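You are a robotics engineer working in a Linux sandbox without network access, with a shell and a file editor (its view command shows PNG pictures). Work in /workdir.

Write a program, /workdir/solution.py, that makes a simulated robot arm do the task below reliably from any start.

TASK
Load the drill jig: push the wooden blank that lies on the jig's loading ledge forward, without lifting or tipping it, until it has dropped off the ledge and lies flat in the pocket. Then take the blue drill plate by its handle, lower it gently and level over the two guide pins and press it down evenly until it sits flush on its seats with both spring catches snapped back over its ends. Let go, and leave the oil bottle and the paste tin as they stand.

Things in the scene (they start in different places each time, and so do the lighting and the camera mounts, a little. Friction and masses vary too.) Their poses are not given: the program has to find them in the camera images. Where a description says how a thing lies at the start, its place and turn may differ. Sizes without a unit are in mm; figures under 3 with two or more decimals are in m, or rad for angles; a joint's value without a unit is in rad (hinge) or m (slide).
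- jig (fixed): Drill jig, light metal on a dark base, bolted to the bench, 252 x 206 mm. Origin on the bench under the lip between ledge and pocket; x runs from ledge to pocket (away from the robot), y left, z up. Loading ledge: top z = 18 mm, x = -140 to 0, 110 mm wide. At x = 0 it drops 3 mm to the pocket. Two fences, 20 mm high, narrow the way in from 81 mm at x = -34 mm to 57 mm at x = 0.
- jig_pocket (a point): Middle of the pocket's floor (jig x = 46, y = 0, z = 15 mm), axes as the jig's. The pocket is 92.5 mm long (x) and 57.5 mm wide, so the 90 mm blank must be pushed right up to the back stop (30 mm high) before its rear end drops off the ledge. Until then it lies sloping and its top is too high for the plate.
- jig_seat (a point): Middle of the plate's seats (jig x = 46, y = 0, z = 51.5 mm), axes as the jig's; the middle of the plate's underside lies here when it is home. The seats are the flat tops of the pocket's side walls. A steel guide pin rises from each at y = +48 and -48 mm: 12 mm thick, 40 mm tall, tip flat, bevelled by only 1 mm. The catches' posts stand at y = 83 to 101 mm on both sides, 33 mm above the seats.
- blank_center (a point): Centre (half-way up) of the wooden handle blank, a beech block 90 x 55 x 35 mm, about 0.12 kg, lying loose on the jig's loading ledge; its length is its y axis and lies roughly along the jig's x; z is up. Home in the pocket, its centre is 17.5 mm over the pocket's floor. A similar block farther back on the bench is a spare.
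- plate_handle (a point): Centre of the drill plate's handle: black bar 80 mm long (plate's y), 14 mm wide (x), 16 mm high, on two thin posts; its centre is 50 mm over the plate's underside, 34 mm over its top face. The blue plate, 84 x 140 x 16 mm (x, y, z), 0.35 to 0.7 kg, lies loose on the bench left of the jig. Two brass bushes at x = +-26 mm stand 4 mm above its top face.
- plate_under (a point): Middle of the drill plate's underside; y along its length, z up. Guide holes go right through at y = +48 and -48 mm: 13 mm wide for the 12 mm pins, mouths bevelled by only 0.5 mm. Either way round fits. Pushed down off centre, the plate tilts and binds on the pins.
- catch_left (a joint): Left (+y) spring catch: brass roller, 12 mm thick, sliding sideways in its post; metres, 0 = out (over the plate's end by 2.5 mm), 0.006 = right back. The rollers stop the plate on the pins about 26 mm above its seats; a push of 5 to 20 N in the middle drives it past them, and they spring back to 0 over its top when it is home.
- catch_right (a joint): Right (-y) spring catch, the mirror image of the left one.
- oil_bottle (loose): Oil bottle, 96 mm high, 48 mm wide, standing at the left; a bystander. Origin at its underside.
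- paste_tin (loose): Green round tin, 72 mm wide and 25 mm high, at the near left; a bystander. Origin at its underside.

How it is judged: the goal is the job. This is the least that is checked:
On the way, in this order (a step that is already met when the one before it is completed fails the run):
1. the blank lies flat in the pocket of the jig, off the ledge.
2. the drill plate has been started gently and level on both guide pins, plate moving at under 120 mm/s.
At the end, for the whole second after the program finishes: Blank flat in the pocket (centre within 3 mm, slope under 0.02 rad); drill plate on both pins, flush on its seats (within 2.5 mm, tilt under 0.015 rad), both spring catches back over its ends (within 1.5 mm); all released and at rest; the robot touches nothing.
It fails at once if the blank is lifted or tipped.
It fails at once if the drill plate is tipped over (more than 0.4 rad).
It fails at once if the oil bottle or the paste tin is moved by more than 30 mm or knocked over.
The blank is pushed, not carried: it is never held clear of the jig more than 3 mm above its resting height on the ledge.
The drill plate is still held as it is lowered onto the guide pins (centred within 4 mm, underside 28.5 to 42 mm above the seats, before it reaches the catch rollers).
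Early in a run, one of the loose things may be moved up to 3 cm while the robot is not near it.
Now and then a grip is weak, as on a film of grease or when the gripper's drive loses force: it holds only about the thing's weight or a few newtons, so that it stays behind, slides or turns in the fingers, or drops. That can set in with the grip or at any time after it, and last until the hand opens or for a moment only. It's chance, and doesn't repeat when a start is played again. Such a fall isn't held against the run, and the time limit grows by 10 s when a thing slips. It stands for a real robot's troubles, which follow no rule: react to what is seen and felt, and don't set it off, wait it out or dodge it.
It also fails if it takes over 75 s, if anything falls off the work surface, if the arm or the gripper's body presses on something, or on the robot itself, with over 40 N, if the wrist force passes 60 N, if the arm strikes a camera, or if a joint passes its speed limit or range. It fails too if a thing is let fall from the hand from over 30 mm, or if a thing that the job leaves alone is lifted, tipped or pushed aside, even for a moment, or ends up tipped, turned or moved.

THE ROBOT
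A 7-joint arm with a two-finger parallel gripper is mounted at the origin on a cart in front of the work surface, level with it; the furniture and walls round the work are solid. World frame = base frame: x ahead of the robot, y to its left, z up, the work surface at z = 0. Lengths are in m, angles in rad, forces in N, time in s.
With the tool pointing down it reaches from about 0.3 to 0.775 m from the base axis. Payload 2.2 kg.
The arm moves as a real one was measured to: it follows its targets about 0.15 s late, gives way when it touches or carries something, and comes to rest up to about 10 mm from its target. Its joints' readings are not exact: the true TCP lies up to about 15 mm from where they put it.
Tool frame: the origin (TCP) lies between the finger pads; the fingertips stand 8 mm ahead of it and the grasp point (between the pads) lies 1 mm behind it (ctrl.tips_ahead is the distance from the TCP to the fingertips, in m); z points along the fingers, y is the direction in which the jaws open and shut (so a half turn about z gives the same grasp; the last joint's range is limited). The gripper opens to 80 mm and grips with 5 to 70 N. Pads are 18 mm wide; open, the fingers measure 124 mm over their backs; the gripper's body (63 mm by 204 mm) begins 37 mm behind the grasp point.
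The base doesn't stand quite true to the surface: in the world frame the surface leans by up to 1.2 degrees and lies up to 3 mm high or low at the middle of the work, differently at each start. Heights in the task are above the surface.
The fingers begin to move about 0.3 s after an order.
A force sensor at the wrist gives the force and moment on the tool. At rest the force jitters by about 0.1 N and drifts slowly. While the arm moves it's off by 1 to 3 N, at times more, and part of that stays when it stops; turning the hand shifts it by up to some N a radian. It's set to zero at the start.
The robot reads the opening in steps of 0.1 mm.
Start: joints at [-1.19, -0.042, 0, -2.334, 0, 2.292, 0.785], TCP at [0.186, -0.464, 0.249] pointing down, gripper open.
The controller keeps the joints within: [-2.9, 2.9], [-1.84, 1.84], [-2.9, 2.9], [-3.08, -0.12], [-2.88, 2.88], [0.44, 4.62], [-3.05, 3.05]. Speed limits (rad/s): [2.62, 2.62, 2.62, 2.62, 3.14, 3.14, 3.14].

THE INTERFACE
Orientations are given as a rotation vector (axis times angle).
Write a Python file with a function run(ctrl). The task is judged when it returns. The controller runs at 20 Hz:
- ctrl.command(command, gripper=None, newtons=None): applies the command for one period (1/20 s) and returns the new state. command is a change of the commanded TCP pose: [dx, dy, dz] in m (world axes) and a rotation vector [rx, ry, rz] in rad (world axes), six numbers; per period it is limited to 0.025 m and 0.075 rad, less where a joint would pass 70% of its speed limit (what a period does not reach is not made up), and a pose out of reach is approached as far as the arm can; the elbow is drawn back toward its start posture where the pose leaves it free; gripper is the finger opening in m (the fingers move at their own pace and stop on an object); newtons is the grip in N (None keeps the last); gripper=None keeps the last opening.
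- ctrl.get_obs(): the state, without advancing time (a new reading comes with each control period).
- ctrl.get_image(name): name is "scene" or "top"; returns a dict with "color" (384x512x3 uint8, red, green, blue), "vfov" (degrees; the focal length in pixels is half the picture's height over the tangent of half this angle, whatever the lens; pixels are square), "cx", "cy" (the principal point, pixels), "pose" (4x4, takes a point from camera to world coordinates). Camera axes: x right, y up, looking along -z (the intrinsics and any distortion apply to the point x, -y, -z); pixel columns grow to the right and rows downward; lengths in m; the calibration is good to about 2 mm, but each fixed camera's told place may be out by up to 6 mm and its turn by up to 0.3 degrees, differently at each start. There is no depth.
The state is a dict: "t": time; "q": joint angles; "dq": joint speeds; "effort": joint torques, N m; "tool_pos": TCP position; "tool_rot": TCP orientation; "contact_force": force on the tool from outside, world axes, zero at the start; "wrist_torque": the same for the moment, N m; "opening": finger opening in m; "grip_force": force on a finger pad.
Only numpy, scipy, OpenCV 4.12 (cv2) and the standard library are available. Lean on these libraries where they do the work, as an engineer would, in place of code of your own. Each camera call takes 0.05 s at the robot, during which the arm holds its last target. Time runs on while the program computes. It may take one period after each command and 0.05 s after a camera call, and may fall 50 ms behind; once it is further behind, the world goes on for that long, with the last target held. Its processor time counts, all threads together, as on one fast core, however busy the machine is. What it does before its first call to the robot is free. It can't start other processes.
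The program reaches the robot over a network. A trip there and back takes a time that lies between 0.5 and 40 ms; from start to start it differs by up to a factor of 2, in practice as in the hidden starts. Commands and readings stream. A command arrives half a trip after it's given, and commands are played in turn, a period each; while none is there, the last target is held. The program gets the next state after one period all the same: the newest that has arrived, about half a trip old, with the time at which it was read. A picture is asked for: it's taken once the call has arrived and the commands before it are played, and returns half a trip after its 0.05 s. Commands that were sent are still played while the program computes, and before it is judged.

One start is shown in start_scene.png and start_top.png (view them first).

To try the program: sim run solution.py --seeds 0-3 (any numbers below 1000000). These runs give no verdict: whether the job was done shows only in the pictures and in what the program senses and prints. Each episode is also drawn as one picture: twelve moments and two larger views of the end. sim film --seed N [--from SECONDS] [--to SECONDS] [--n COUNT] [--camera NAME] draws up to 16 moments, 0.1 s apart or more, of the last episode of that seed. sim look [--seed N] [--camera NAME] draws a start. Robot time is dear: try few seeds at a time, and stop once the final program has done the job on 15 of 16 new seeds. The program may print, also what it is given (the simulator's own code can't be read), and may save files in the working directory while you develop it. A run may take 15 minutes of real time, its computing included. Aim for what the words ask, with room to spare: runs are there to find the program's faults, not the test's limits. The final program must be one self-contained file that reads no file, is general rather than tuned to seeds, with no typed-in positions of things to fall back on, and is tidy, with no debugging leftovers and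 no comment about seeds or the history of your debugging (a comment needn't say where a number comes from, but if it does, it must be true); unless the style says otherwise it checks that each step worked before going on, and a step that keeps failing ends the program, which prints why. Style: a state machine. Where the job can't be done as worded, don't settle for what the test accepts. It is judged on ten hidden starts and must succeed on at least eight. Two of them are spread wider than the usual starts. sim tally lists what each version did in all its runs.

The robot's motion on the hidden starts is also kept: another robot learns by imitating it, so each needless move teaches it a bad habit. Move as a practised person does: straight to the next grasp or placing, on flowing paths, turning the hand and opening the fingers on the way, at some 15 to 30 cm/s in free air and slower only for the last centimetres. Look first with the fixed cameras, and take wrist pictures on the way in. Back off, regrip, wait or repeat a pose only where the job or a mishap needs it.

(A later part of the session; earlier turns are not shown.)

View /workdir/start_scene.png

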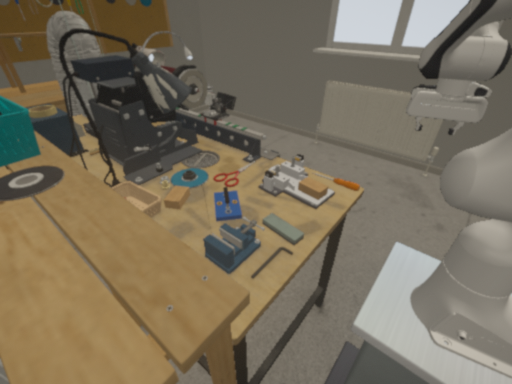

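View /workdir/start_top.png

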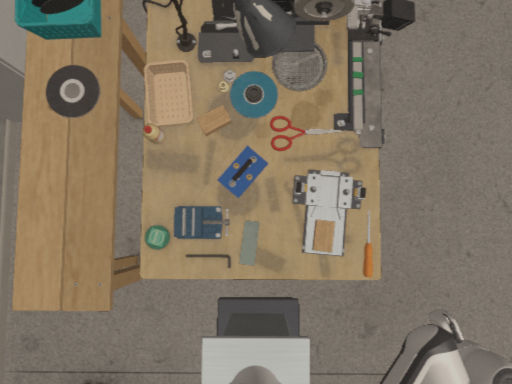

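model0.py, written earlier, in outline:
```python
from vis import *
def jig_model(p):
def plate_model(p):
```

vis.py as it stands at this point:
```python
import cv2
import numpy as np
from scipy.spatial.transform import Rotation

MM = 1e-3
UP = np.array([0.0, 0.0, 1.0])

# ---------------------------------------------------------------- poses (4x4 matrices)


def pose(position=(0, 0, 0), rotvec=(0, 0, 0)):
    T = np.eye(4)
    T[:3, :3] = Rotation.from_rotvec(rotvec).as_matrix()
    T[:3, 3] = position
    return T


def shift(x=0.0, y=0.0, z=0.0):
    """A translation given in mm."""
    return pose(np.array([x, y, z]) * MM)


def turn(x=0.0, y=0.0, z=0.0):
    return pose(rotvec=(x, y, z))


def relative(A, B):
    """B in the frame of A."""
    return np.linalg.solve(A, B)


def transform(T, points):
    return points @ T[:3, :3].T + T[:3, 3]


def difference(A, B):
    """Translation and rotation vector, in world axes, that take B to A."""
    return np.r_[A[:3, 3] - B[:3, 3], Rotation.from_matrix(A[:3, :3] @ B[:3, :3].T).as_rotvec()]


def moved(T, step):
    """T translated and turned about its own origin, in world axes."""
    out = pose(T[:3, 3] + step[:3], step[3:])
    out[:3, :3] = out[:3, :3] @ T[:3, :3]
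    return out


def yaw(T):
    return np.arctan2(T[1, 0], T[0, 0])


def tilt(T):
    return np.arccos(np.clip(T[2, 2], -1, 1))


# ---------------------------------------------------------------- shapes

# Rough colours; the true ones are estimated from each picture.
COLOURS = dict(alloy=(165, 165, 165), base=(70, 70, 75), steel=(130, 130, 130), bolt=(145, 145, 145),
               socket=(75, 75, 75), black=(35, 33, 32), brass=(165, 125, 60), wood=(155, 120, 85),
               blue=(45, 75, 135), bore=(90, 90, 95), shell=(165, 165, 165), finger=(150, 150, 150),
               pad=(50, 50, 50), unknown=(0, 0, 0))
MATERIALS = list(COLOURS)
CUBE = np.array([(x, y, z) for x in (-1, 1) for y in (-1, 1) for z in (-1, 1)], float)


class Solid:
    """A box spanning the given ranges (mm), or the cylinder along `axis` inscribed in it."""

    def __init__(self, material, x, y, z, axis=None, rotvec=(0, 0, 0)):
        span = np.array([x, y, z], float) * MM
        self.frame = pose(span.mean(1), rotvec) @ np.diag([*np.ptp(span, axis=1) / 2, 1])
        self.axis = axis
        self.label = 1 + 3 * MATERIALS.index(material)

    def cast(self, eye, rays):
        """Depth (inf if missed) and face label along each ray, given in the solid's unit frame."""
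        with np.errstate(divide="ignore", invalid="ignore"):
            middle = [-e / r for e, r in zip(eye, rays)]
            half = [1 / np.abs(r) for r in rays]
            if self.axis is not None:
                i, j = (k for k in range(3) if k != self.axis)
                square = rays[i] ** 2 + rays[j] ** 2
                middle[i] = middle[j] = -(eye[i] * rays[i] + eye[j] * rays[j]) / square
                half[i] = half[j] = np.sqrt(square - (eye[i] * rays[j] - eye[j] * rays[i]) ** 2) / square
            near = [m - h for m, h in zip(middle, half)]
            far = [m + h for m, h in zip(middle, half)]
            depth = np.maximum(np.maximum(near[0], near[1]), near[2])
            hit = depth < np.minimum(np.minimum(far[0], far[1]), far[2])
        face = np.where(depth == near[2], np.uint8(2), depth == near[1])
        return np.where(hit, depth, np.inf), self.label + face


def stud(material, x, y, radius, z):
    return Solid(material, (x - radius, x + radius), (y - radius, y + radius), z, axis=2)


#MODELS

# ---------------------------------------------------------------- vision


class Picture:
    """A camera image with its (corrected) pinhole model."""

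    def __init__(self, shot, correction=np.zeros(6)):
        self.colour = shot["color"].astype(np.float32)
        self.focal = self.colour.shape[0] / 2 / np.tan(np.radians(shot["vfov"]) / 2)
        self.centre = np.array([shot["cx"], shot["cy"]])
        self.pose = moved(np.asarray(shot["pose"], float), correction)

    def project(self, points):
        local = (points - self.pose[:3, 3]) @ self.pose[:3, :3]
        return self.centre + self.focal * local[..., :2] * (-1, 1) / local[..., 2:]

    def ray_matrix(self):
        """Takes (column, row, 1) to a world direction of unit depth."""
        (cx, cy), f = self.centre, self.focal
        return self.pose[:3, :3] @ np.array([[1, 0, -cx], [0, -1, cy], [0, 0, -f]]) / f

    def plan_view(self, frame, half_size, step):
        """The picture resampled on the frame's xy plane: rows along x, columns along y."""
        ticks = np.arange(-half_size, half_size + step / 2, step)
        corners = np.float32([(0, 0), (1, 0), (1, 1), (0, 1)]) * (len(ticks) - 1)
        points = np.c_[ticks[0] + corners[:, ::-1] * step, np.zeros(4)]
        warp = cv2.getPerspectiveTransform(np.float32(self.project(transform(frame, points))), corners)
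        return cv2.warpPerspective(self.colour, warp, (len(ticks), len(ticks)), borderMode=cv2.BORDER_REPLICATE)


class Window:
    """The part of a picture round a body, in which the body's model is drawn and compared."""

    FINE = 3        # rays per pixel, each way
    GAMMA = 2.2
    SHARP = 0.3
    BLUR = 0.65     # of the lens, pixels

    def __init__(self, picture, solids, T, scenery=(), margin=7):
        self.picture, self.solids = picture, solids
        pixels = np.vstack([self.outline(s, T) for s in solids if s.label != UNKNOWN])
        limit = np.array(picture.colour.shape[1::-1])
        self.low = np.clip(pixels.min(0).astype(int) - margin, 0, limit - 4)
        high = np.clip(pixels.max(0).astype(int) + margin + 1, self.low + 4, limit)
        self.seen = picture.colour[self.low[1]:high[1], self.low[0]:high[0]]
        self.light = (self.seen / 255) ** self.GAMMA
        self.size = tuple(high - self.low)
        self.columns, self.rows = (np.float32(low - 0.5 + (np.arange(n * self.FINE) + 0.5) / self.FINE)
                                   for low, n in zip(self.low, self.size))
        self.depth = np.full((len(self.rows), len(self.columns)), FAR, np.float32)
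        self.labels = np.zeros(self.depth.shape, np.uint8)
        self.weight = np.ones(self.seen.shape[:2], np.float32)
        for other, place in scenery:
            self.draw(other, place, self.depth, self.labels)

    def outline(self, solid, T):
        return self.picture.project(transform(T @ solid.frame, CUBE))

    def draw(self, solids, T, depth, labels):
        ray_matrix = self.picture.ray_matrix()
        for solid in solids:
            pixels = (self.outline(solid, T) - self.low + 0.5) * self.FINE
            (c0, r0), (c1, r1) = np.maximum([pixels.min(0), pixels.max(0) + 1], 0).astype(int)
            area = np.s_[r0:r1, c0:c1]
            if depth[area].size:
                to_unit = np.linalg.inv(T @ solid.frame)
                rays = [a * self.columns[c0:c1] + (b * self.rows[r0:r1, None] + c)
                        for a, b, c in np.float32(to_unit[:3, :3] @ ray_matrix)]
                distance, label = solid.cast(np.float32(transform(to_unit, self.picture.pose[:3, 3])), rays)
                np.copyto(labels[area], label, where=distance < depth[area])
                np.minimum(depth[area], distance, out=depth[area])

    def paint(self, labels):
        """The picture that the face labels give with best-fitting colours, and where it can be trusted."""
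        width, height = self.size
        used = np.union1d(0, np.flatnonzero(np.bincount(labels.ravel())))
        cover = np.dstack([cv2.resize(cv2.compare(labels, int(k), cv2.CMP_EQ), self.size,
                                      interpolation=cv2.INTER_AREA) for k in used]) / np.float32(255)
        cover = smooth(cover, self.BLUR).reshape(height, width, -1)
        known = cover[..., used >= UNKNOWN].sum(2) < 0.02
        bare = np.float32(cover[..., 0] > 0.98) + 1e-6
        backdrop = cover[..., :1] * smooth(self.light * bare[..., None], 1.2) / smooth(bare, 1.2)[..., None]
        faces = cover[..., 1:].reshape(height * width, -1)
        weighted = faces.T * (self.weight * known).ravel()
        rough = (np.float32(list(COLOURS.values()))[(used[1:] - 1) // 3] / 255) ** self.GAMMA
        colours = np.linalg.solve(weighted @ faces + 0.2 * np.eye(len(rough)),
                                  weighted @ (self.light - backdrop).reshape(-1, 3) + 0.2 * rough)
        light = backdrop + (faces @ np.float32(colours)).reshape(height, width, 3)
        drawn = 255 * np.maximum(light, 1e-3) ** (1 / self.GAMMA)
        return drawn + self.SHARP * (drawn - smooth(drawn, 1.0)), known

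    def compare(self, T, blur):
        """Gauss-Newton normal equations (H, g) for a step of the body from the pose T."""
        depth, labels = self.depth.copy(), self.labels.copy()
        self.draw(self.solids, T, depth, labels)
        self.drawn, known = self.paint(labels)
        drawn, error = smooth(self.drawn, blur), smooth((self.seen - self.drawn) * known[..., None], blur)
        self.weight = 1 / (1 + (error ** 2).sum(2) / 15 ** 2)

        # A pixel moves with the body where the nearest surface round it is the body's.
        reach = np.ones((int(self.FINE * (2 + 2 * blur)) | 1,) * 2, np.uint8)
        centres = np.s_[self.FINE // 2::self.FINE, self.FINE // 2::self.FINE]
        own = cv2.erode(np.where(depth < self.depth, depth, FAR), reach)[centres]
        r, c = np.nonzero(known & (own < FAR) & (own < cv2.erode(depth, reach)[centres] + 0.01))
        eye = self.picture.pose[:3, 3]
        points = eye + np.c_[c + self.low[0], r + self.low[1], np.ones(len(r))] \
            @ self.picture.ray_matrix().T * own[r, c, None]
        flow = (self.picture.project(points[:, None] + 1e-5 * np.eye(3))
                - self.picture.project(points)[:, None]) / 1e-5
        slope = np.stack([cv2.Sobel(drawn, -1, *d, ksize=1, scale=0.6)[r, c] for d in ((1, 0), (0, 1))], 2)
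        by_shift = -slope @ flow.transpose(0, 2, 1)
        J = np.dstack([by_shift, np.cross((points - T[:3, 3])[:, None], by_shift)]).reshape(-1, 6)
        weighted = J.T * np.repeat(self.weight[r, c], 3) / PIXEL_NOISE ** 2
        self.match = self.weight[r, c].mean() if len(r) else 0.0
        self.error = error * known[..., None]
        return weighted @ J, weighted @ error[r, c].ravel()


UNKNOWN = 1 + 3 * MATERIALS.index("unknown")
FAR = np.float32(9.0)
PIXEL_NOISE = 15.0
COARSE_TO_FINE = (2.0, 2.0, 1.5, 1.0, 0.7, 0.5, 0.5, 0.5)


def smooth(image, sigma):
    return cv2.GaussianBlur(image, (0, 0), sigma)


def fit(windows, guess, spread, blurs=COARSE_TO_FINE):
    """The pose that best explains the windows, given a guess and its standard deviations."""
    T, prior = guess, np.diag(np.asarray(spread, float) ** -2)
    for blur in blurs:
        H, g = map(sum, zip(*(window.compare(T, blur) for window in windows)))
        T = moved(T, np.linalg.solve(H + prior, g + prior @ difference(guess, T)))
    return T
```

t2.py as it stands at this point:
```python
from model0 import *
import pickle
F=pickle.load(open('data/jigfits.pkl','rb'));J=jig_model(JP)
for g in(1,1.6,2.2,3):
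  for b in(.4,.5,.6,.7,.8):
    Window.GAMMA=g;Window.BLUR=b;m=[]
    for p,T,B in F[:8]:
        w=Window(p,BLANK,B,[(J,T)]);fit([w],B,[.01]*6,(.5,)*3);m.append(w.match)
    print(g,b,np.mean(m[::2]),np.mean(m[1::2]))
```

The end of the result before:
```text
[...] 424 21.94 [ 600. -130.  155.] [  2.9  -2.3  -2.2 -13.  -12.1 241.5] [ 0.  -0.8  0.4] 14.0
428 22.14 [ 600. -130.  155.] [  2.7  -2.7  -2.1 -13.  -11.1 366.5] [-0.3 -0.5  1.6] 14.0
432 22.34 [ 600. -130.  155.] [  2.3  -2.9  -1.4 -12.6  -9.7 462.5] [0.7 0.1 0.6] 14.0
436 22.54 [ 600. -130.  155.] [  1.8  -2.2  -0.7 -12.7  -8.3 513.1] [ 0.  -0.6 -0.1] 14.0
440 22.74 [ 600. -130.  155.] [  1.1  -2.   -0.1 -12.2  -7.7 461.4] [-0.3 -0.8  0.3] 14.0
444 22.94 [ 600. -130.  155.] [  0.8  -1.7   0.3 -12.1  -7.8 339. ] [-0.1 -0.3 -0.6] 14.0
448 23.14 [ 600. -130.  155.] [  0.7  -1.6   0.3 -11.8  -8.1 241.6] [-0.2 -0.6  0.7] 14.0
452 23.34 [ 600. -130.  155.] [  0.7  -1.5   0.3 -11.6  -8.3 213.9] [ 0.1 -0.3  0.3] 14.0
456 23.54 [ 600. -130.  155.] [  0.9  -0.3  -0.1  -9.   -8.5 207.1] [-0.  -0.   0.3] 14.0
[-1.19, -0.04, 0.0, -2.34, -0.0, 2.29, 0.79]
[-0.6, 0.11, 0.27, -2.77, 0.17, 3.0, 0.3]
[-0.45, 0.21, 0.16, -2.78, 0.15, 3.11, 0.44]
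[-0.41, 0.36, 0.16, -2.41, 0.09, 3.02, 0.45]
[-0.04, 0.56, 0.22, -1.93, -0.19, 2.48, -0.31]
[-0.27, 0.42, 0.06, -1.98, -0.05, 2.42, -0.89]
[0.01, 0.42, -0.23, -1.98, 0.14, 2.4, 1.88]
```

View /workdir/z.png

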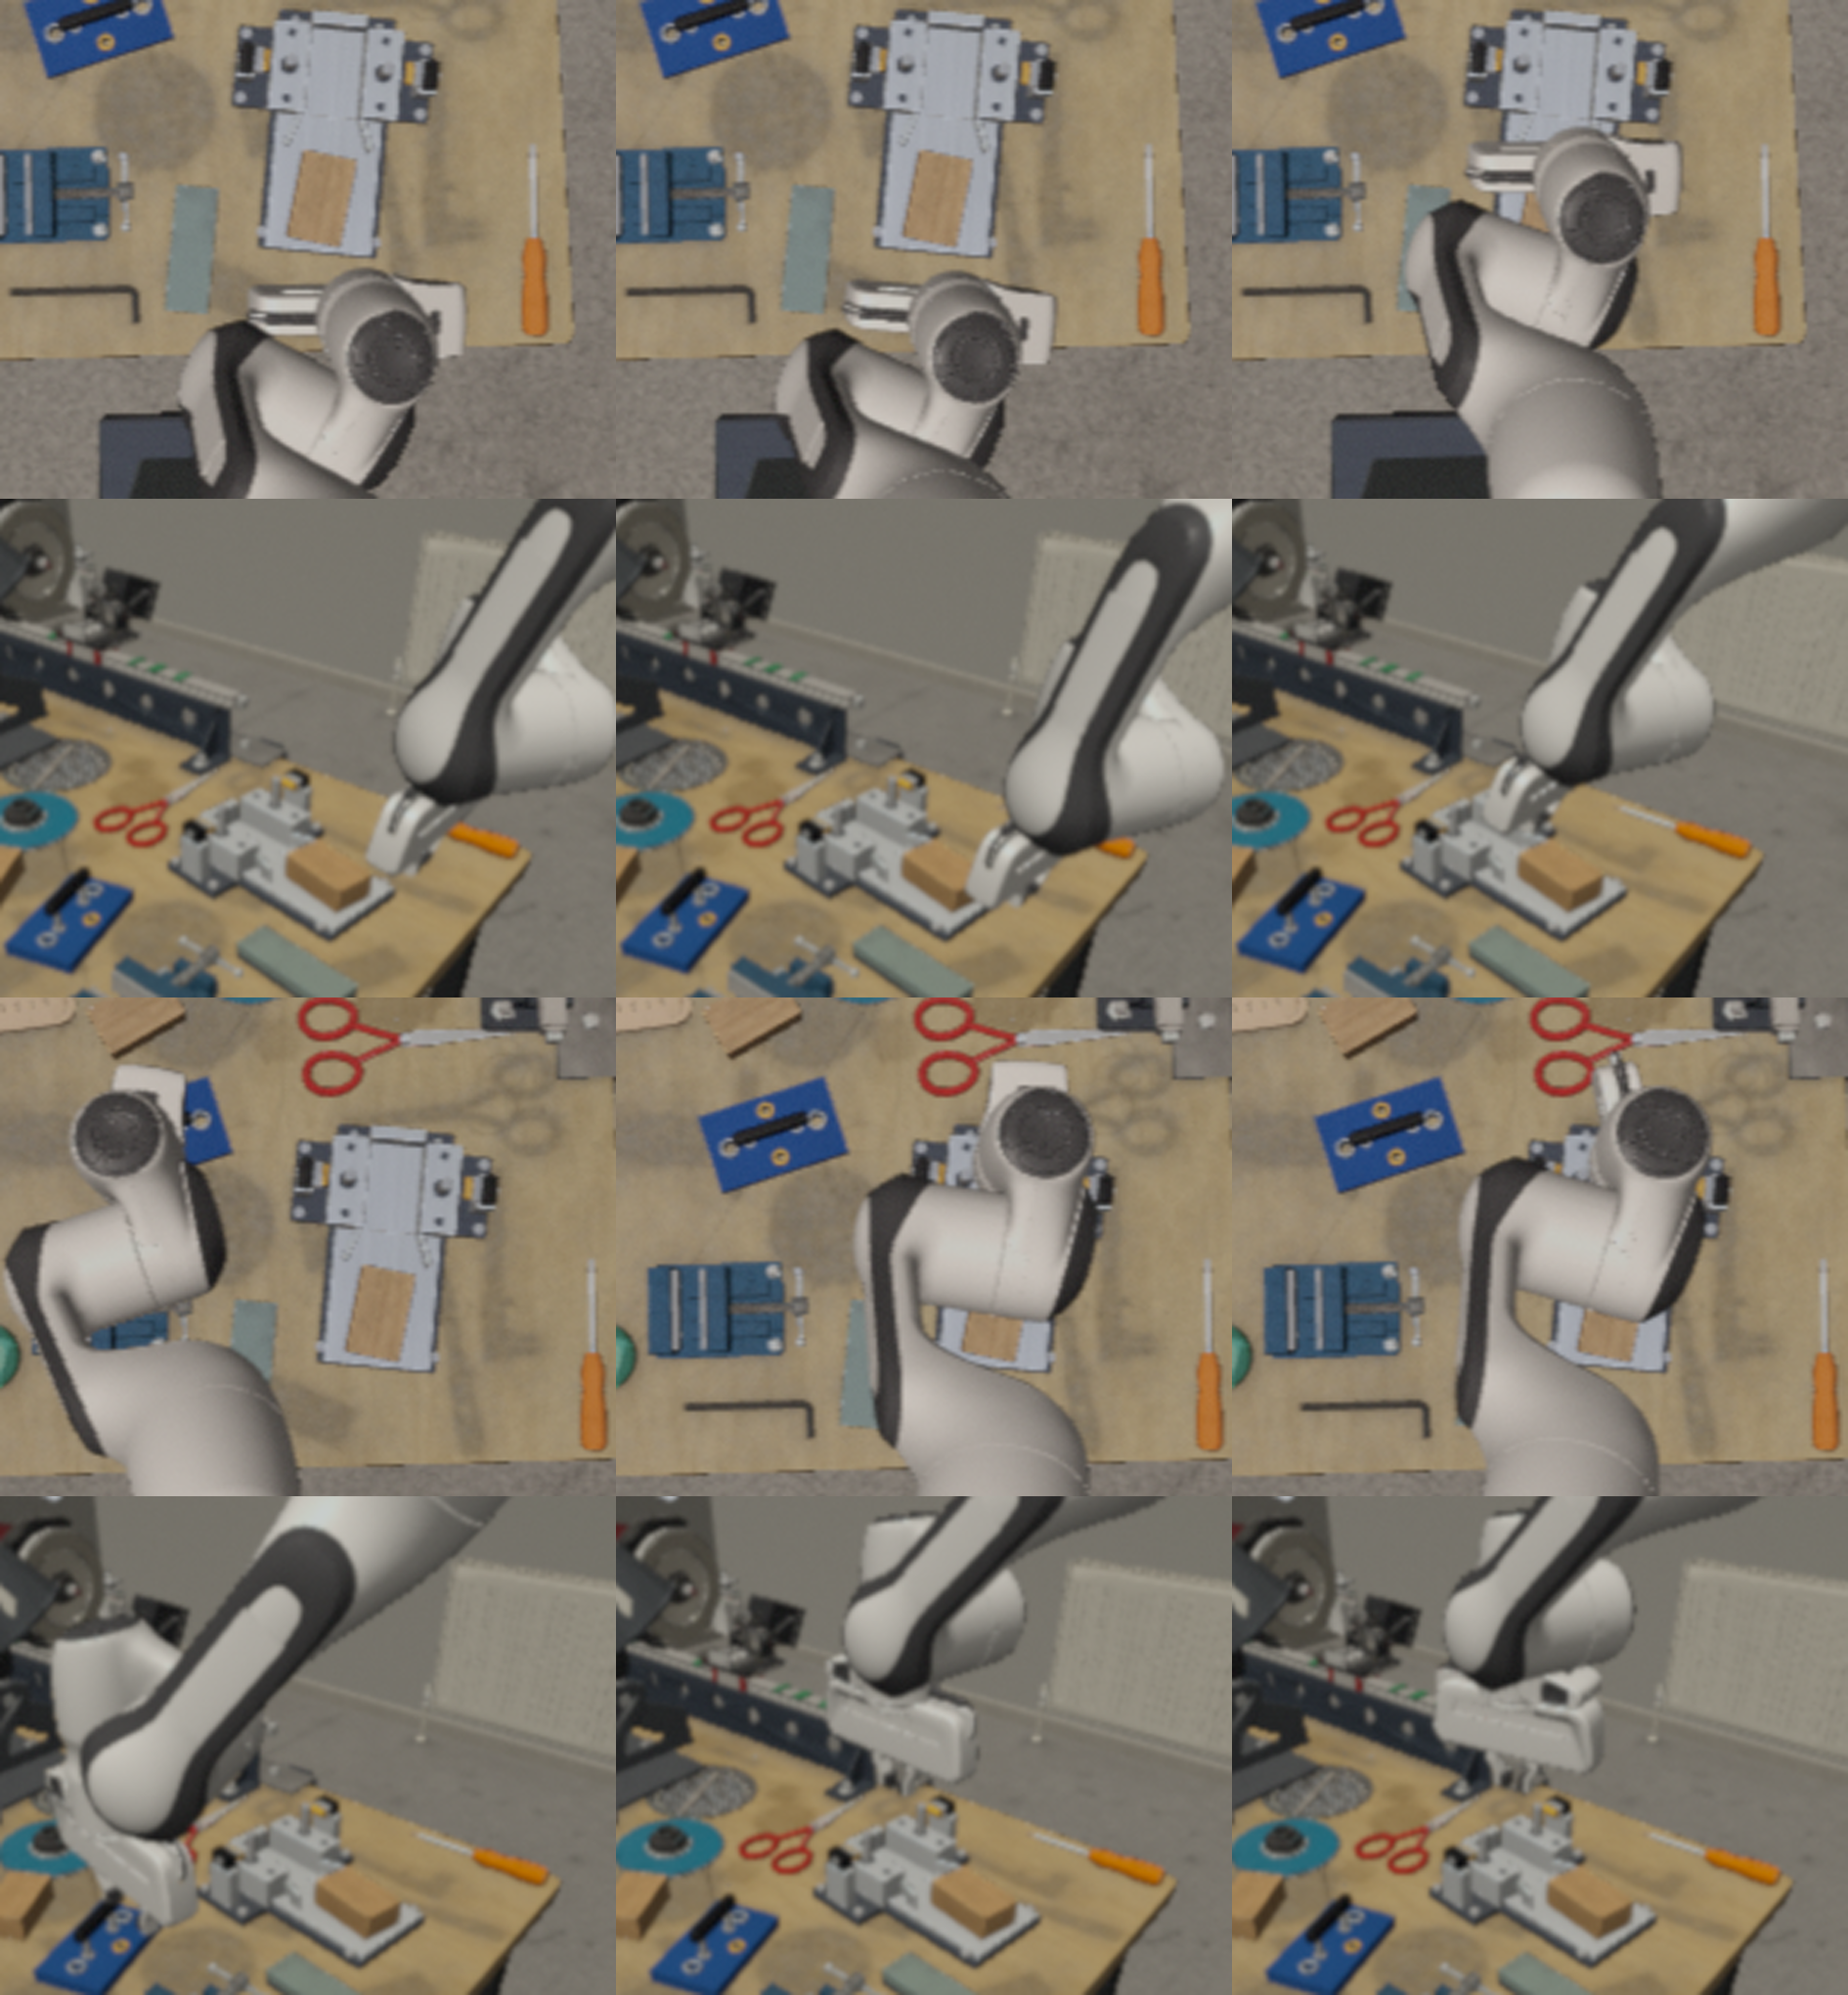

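```bash
cd /workdir; python3 - <<'E'
s=open('vis.py').read()
s=s.replace("#MODELS\n",'''def jig_side(s):
    """The parts on the left (s = 1) or right (s = -1) of the jig."""
    return [Solid("alloy", (0, 91.7), (s * 28.75, s * 66), (12, 51.5)),                       # side wall
            Solid("alloy", (-35, 1), (s * 35, s * 41), (18, 37.3), rotvec=(0, 0, -s * 0.34)),  # fence
            Solid("alloy", (28.5, 63.5), (s * 83.2, s * 100.5), (12, 66)),                    # catch post
            Solid("black", (31.3, 60.7), (s * 84, s * 99.9), (66, 83.7)),
            Solid("steel", (35.5, 56.5), (s * 95, s * 100.1), (59.6, 80.6), axis=1),
            Solid("bolt", (34, 58), (s * 75.3, s * 84), (65, 81)),
            Solid("brass", (35.8, 56.2), (s * 67.5, s * 79.5), (68.6, 80.6), axis=0),         # roller
            stud("steel", 46, s * 48, 6, (51.5, 91.2)),                                       # guide pin
            *(stud("socket", x, s * 48, r, (51, 51.8)) for x, r in ((12, 4.5), (46, 9.4), (80, 4.5))),
            *(stud("bolt", x, s * y, 5.6, (12, 16.8)) for x, y in ((-125, 59), (12, 94), (80, 94), (97, 44)))]


def plate_side(s):
    return [stud("brass", s * 26, 0, 8, (16, 20)), stud("socket", s * 26, 0, 4, (16, 20.1)),       # drill bush
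            stud("bolt", 0, s * 48, 9, (15, 16.2)), stud("bore", 0, s * 48, 6.5, (15, 16.3)),      # guide hole
            stud("steel", 0, s * 28, 4, (16, 42))]                                                # handle post


# The frames of the jig, the blank and the plate lie on their undersides; the blank's x is its length.
JIG = [Solid("base", (-142.8, 110), (-62, 62), (0, 12)), Solid("base", (3, 89), (-103, 103), (0, 12)),
       Solid("alloy", (-140, 0), (-55, 55), (12, 18)), Solid("alloy", (0, 92.5), (-29, 29), (12, 15)),
       Solid("alloy", (92.5, 105.5), (-28.5, 28.5), (12, 46)), *jig_side(1), *jig_side(-1)]
BLANK = [Solid("wood", (-45, 45), (-27.2, 27.2), (0, 33.5))]
PLATE = [Solid("blue", (-42, 42), (-70, 70), (0, 16)), Solid("black", (-7, 7), (-40, 40), (42, 58)),
         *plate_side(1), *plate_side(-1)]

#HAND
HP=dict(hx=21,hy=100,h0=-38,h1=-100,mx=30,my=45,wr=44,w1=-290,cr=40,c1=-296,gx=4,g0=-75,ey=88,ex=24)
def hand_solids(q, opening):
    globals().update(HP)
    wrist = turn(z=np.pi / 4 - q[6]) @ shift(-88, 0, -210)
    gap = opening / MM / 2
    return [Solid("shell", (-hx, hx), (-hy, hy), (h1, h0)),Solid("shell", (-ex, ex), (-ey, ey), (h1, h0)), Solid("shell", (-mx, mx), (-my, my), (h1, h0)),
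            Solid("groove", (-gx, gx), (-hy-.1, hy+.1), (h1-.1, g0)),
            stud("wrist", 0, 0, wr, (w1, h1)), stud("cap", 0, 0, cr, (c1, w1)),
            *(Solid("unknown", (-12, 12), (s * gap, s * (gap + 22)), (-38, 9)) for s in (1, -1)),
            Solid("unknown", (-45, 45), (40, 105), (-175, -115)),
            Solid("unknown", (-58, 58), (-140, 60), (-58, 58), axis=1, parent=wrist),
            Solid("unknown", (0, 75), (-48, 55), (-70, 55), parent=wrist),
            Solid("unknown", (-55, 55), (-135, 55), (-300, 0), parent=wrist @ turn(y=np.pi - q[5]))]
#END
''')
s=s.replace('''shell=(165, 165, 165), finger=(150, 150, 150),
               pad=(50, 50, 50), unknown''','''shell=(160, 157, 152), groove=(80, 80, 80),
               wrist=(140, 137, 133), cap=(70, 67, 66), unknown''')
s=s.replace("axis=None, rotvec=(0, 0, 0)):","axis=None, rotvec=(0, 0, 0), parent=np.eye(4)):").replace("self.frame = pose(","self.frame = parent @ pose(")
a=s.index("class Picture:");s=s[:a]+'''FAR = np.float32(9.0)
GAMMA = 2.2
PIXEL_NOISE = 15.0                                      # grey levels, model error included
LENSES = {"top": (0.57, 0.0), "scene": (0.85, 0.2)}     # blur in pixels, sharpening
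COARSE_TO_FINE = (2.0, 1.5, 1.0, 0.7, 0.5, 0.5, 0.5)    # smoothing at each step of a fit, pixels


def smooth(image, sigma):
    return cv2.GaussianBlur(image, (0, 0), sigma)


def to_light(colour):
    return ((np.float32(colour) + 1) / 256) ** GAMMA


def to_colour(light):
    return 256 * np.maximum(light, 1e-3) ** (1 / GAMMA) - 1


'''+s[a:s.index("UNKNOWN = 1 +")]+'''def fit(windows, guess, spread, blurs=COARSE_TO_FINE, start=None):
    """The pose that best explains the windows, given a guess and its standard deviations."""
    T = guess if start is None else start
    prior = np.diag(np.asarray(spread, float) ** -2)
    for blur in blurs:
        H, g = map(sum, zip(*(window.compare(T, blur) for window in windows)))
        T = moved(T, np.linalg.solve(H + prior, g + prior @ difference(guess, T)))
    return T


def fit_jig_and_cameras(pictures, jig, blank):
    """Refine the jig's pose, and correct the cameras' poses so that they agree on it."""
    spread = np.r_[0.05, 0.05, 0.003, 0.01, 0.01, 0.2, np.tile([0.003] * 6, len(pictures))]
    change = np.zeros(len(spread))
    windows = [Window(p, JIG, jig, [(BLANK, b)]) for p, b in zip(pictures, blank)]
    told = [p.pose for p in pictures]
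    return windows
'''
s=s.replace("MATERIALS = list(COLOURS)\n","MATERIALS = list(COLOURS)\nUNKNOWN = 1 + 3 * MATERIALS.index(\"unknown\")     # label of things that only hide what is behind them\n")
s=s.replace('''    def __init__(self, shot, correction=np.zeros(6)):
''','''    def __init__(self, name, shot, correction=np.eye(4)):
        self.blur, self.sharpening = LENSES[name]
''').replace('moved(np.asarray(shot["pose"], float), correction)','correction @ shot["pose"]')
a=s.index("    GAMMA = 2.2\n    SHARP");b=s.index("    def __init__(self, picture")
s=s[:a]+"\n"+s[b:]
s=s.replace("scenery=(), margin=7):","scenery=(), empty=None, margin=8):")
s=s.replace('''        self.seen = picture.colour[self.low[1]:high[1], self.low[0]:high[0]]
        self.light = (self.seen / 255) ** self.GAMMA
''','''        area = np.s_[self.low[1]:high[1], self.low[0]:high[0]]
        self.seen = picture.colour[area]
        self.light = to_light(self.seen)
        self.empty = np.ones_like(self.light) if empty is None else to_light(empty.colour[area])
''')
s=s.replace('''            self.draw(other, place, self.depth, self.labels)
''','''            self.draw(other, place, self.depth, self.labels)
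            if other is JIG and empty is not None:
                self.labels[:] = 0
''')
a=s.index("    def paint");b=s.index("    def compare")
s=s[:a]+'''    def paint(self, labels):
        """The picture that the face labels give with best-fitting colours, and where it can be trusted."""
        width, height = self.size
        used = np.union1d(0, np.flatnonzero(np.bincount(labels.ravel())))
        cover = np.dstack([cv2.resize(cv2.compare(labels, int(k), cv2.CMP_EQ), self.size,
                                      interpolation=cv2.INTER_AREA) for k in used]) / np.float32(255)
        cover = smooth(cover, self.picture.blur).reshape(height, width, -1)
        known = cover[..., used >= UNKNOWN].sum(2) < 0.02
        bare = np.float32(cover[..., :1] > 0.98) + 1e-6
        backdrop = cover[..., :1] * self.empty * smooth(self.light * bare, 1.5) / smooth(self.empty * bare, 1.5)
        faces = cover[..., 1:].reshape(height * width, -1)
        weighted = faces.T * (self.weight * known).ravel()
        rough = to_light(PALETTE[used[1:]])
        colours = np.linalg.solve(weighted @ faces + 0.2 * np.eye(len(rough)),
                                  weighted @ (self.light - backdrop).reshape(-1, 3) + 0.2 * rough)
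        drawn = to_colour(backdrop + (faces @ np.float32(colours)).reshape(height, width, 3))
        return drawn + self.picture.sharpening * (drawn - smooth(drawn, 1.0)), known

    def search(self, T, reach):
        """The shift in pixels, up to `reach`, at which the body in its rough colours matches best."""
        depth, labels = self.depth.copy(), self.labels.copy()
        self.draw(self.solids, T, depth, labels)
        inner = np.s_[reach:-reach, reach:-reach]
        body = np.float32((depth < self.depth) & (labels < UNKNOWN))[self.CENTRES][inner]
        drawn = smooth(PALETTE[labels[self.CENTRES]], 0.3)[inner]
        cost = cv2.matchTemplate(self.seen, drawn, cv2.TM_SQDIFF, mask=body)
        return np.array(cv2.minMaxLoc(cost)[2]) - reach

'''+s[b:]
s=s.replace("CUBE =","PALETTE = np.float32([(0, 0, 0), *np.repeat(list(COLOURS.values()), 3, axis=0)])    # by face label\nCUBE =",1)
s=s.replace("        centres = np.s_[self.FINE // 2::self.FINE, self.FINE // 2::self.FINE]\n","").replace("[centres]","[self.CENTRES]").replace("rays per pixel, each way\n","rays per pixel, each way\n    CENTRES = np.s_[FINE // 2::FINE, FINE // 2::FINE]\n")
a=s.index("def fit_jig_and_cameras")
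s=s[:a]+'''def reconcile(pictures, views, certainties):
    """One pose of the jig from each camera's view of it, and the corrections that make the cameras agree."""
    level = pose((*views[0][:2, 3], 0), yaw(views[0]) * UP)
    H = np.diag(np.r_[1, 1, 0.003, 0.01, 0.01, 1, [0.003] * 6 * len(pictures)] ** -2)
    g = np.zeros(len(H))
    for k, (picture, view, certainty) in enumerate(zip(pictures, views, certainties), 1):
        J = np.eye(6, len(H)) - np.eye(6, len(H), 6 * k)
        J[:3, 6 * k + 3:6 * k + 6] = np.cross(np.eye(3), level[:3, 3] - picture.pose[:3, 3])
        H += J.T @ certainty @ J
        g += J.T @ certainty @ difference(view, level)
    jig_step, *camera_steps = np.linalg.solve(H, g).reshape(-1, 6)
    return moved(level, jig_step), [moved(p.pose, s) @ np.linalg.inv(p.pose) for p, s in zip(pictures, camera_steps)]
'''
open('vis.py','w').write(s)
E
cat > t5.py <<'E'
from vis import *
import vis
from model0 import show
import pickle,time
np.set_printoptions(precision=1,suppress=True,linewidth=160)
F=pickle.load(open('data/jigfits.pkl','rb'));W=[];N=('top','scene');out=[]
for i,k in((1,4880527),(2,4465438),(3,4389580)):
    L,I=pickle.load(open(f'data/probe_{k}.pkl','rb'));P=[Picture(n,I[0][0][n]) for n in N];V=[];H=[]
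    for c in(0,1):
        _,T,B=F[2*i+c];w=Window(P[c],JIG,T,[(BLANK,B)]);T=fit([w],T,[.01]*6);V.append(T);H.append(w.compare(T,.5)[0])
    J,C=reconcile(P,V,H);E=[Picture(n,I[0][0][n],c) for n,c in zip(N,C)]
    print(i,difference(J,np.eye(4))*1e3,[difference(c@v,J)*1e3 for c,v in zip(C,V)])
    for j,(s,o) in enumerate(I[1:6]):
        T=pose(o['tool_pos'],o['tool_rot']);S=hand_solids(o['q'],o['opening']);Q=[Picture(n,s[n],c) for n,c in zip(N,C)]
        ws=[Window(p,S,T,[(JIG,J)],e) for p,e in zip(Q,E)];t=time.time()
        R=fit(ws,T,[.01]*3+[.002]*3,(3,3,2,2,2,1.5,1,1,1,1));print('  ',difference(R,T)*1e3,[w.match for w in ws],time.time()-t)
        out.append((i,j,Q,E,J,o,R))
        if i<3 and j in(1,3):W+=ws
pickle.dump(out,open('data/handfits.pkl','wb'))
show(W)
E
export OMP_NUM_THREADS=1 OPENBLAS_NUM_THREADS=1; python3 t5.py
```

View /workdir/z.png

```text
1 [561.3 -95.6  -3.9   2.1  10.9 135.9] [array([-0. , -0. ,  0.1,  0. ,  0.4, -0.1]), array([ 0.1, -0.2, -0.1, -0.1, -0.3,  0.2])]
   [-1.4 -3.7 -3.3  1.2 13.1  1.7] [np.float32(0.5556501), np.float32(0.7529182)] 0.20453310012817383
   [-2.4 -4.7 -2.  -2.4 14.4  0.7] [np.float32(0.54628897), np.float32(0.8360254)] 0.20421934127807617
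   [ 1.1 -3.6 -3.6 -0.6  6.5 -3.4] [np.float32(0.5109452), np.float32(0.8736529)] 0.19762730598449707
   [ 4.1 -3.5 -2.6  0.4 -5.5 -2.5] [np.float32(0.27502194), np.float32(0.7176645)] 0.1856076717376709
   [ 0.4  0.5 -1.1  4.4 -2.7 -2.9] [np.float32(0.31154403), np.float32(0.80698913)] 0.15956377983093262
2 [ 566.  -128.1   -3.8   17.   -10.4 -123.3] [array([-0. ,  0. ,  0.1,  0.6,  0.4,  0.1]), array([ 0.2, -0.3, -0.2, -0.2, -0.9,  0.4])]
   [-0.7 -1.   5.5 -3.2  6.8  3.9] [np.float32(0.3811652), np.float32(0.5881109)] 0.19027233123779297
   [-2.2 -2.1  4.2 -4.3  9.   1. ] [np.float32(0.368227), np.float32(0.6797731)] 0.18669486045837402
   [-0.7 -2.2 -3.1  0.2  9.5 -1. ] [np.float32(0.40418723), np.float32(0.6841561)] 0.16141295433044434
   [-2.1 -1.  -2.4 -2.4  4.1 -1.2] [np.float32(0.3387409), np.float32(0.6035252)] 0.1669139862060547
   [  0.4  -1.7  -0.1 -10.3   1.5  -2.6] [np.float32(0.25907892), np.float32(0.74276894)] 0.14173626899719238
3 [ 557.7 -183.8   -2.7    1.7  -22.5   26.9] [array([-0. ,  0. ,  0.1,  0.6,  1. ,  0.1]), array([ 0.2, -0.3, -0.2, -0.3, -1.4,  0.9])]
   [-1.9 -4.5  1.4 -2.9  9.4  4.5] [np.float32(0.47057596), np.float32(0.6221189)] 0.17330074310302734
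   [-3.8 -3.8 -2.1 -1.5 12.1  4.4] [np.float32(0.4758131), np.float32(0.7350073)] 0.17927098274230957
   [-3.  -1.6 -1.2  0.8 11.7  1.6] [np.float32(0.41591114), np.float32(0.7199571)] 0.16176509857177734
   [ 1.6 -4.1 -4.5 -1.  -3.9 -2.9] [np.float32(0.317066), np.float32(0.600312)] 0.1613936424255371
   [-0.8 -0.2  3.7 -1.7 -3.8 -3.3] [np.float32(0.2766488), np.float32(0.74503136)] 0.14395499229431152
```

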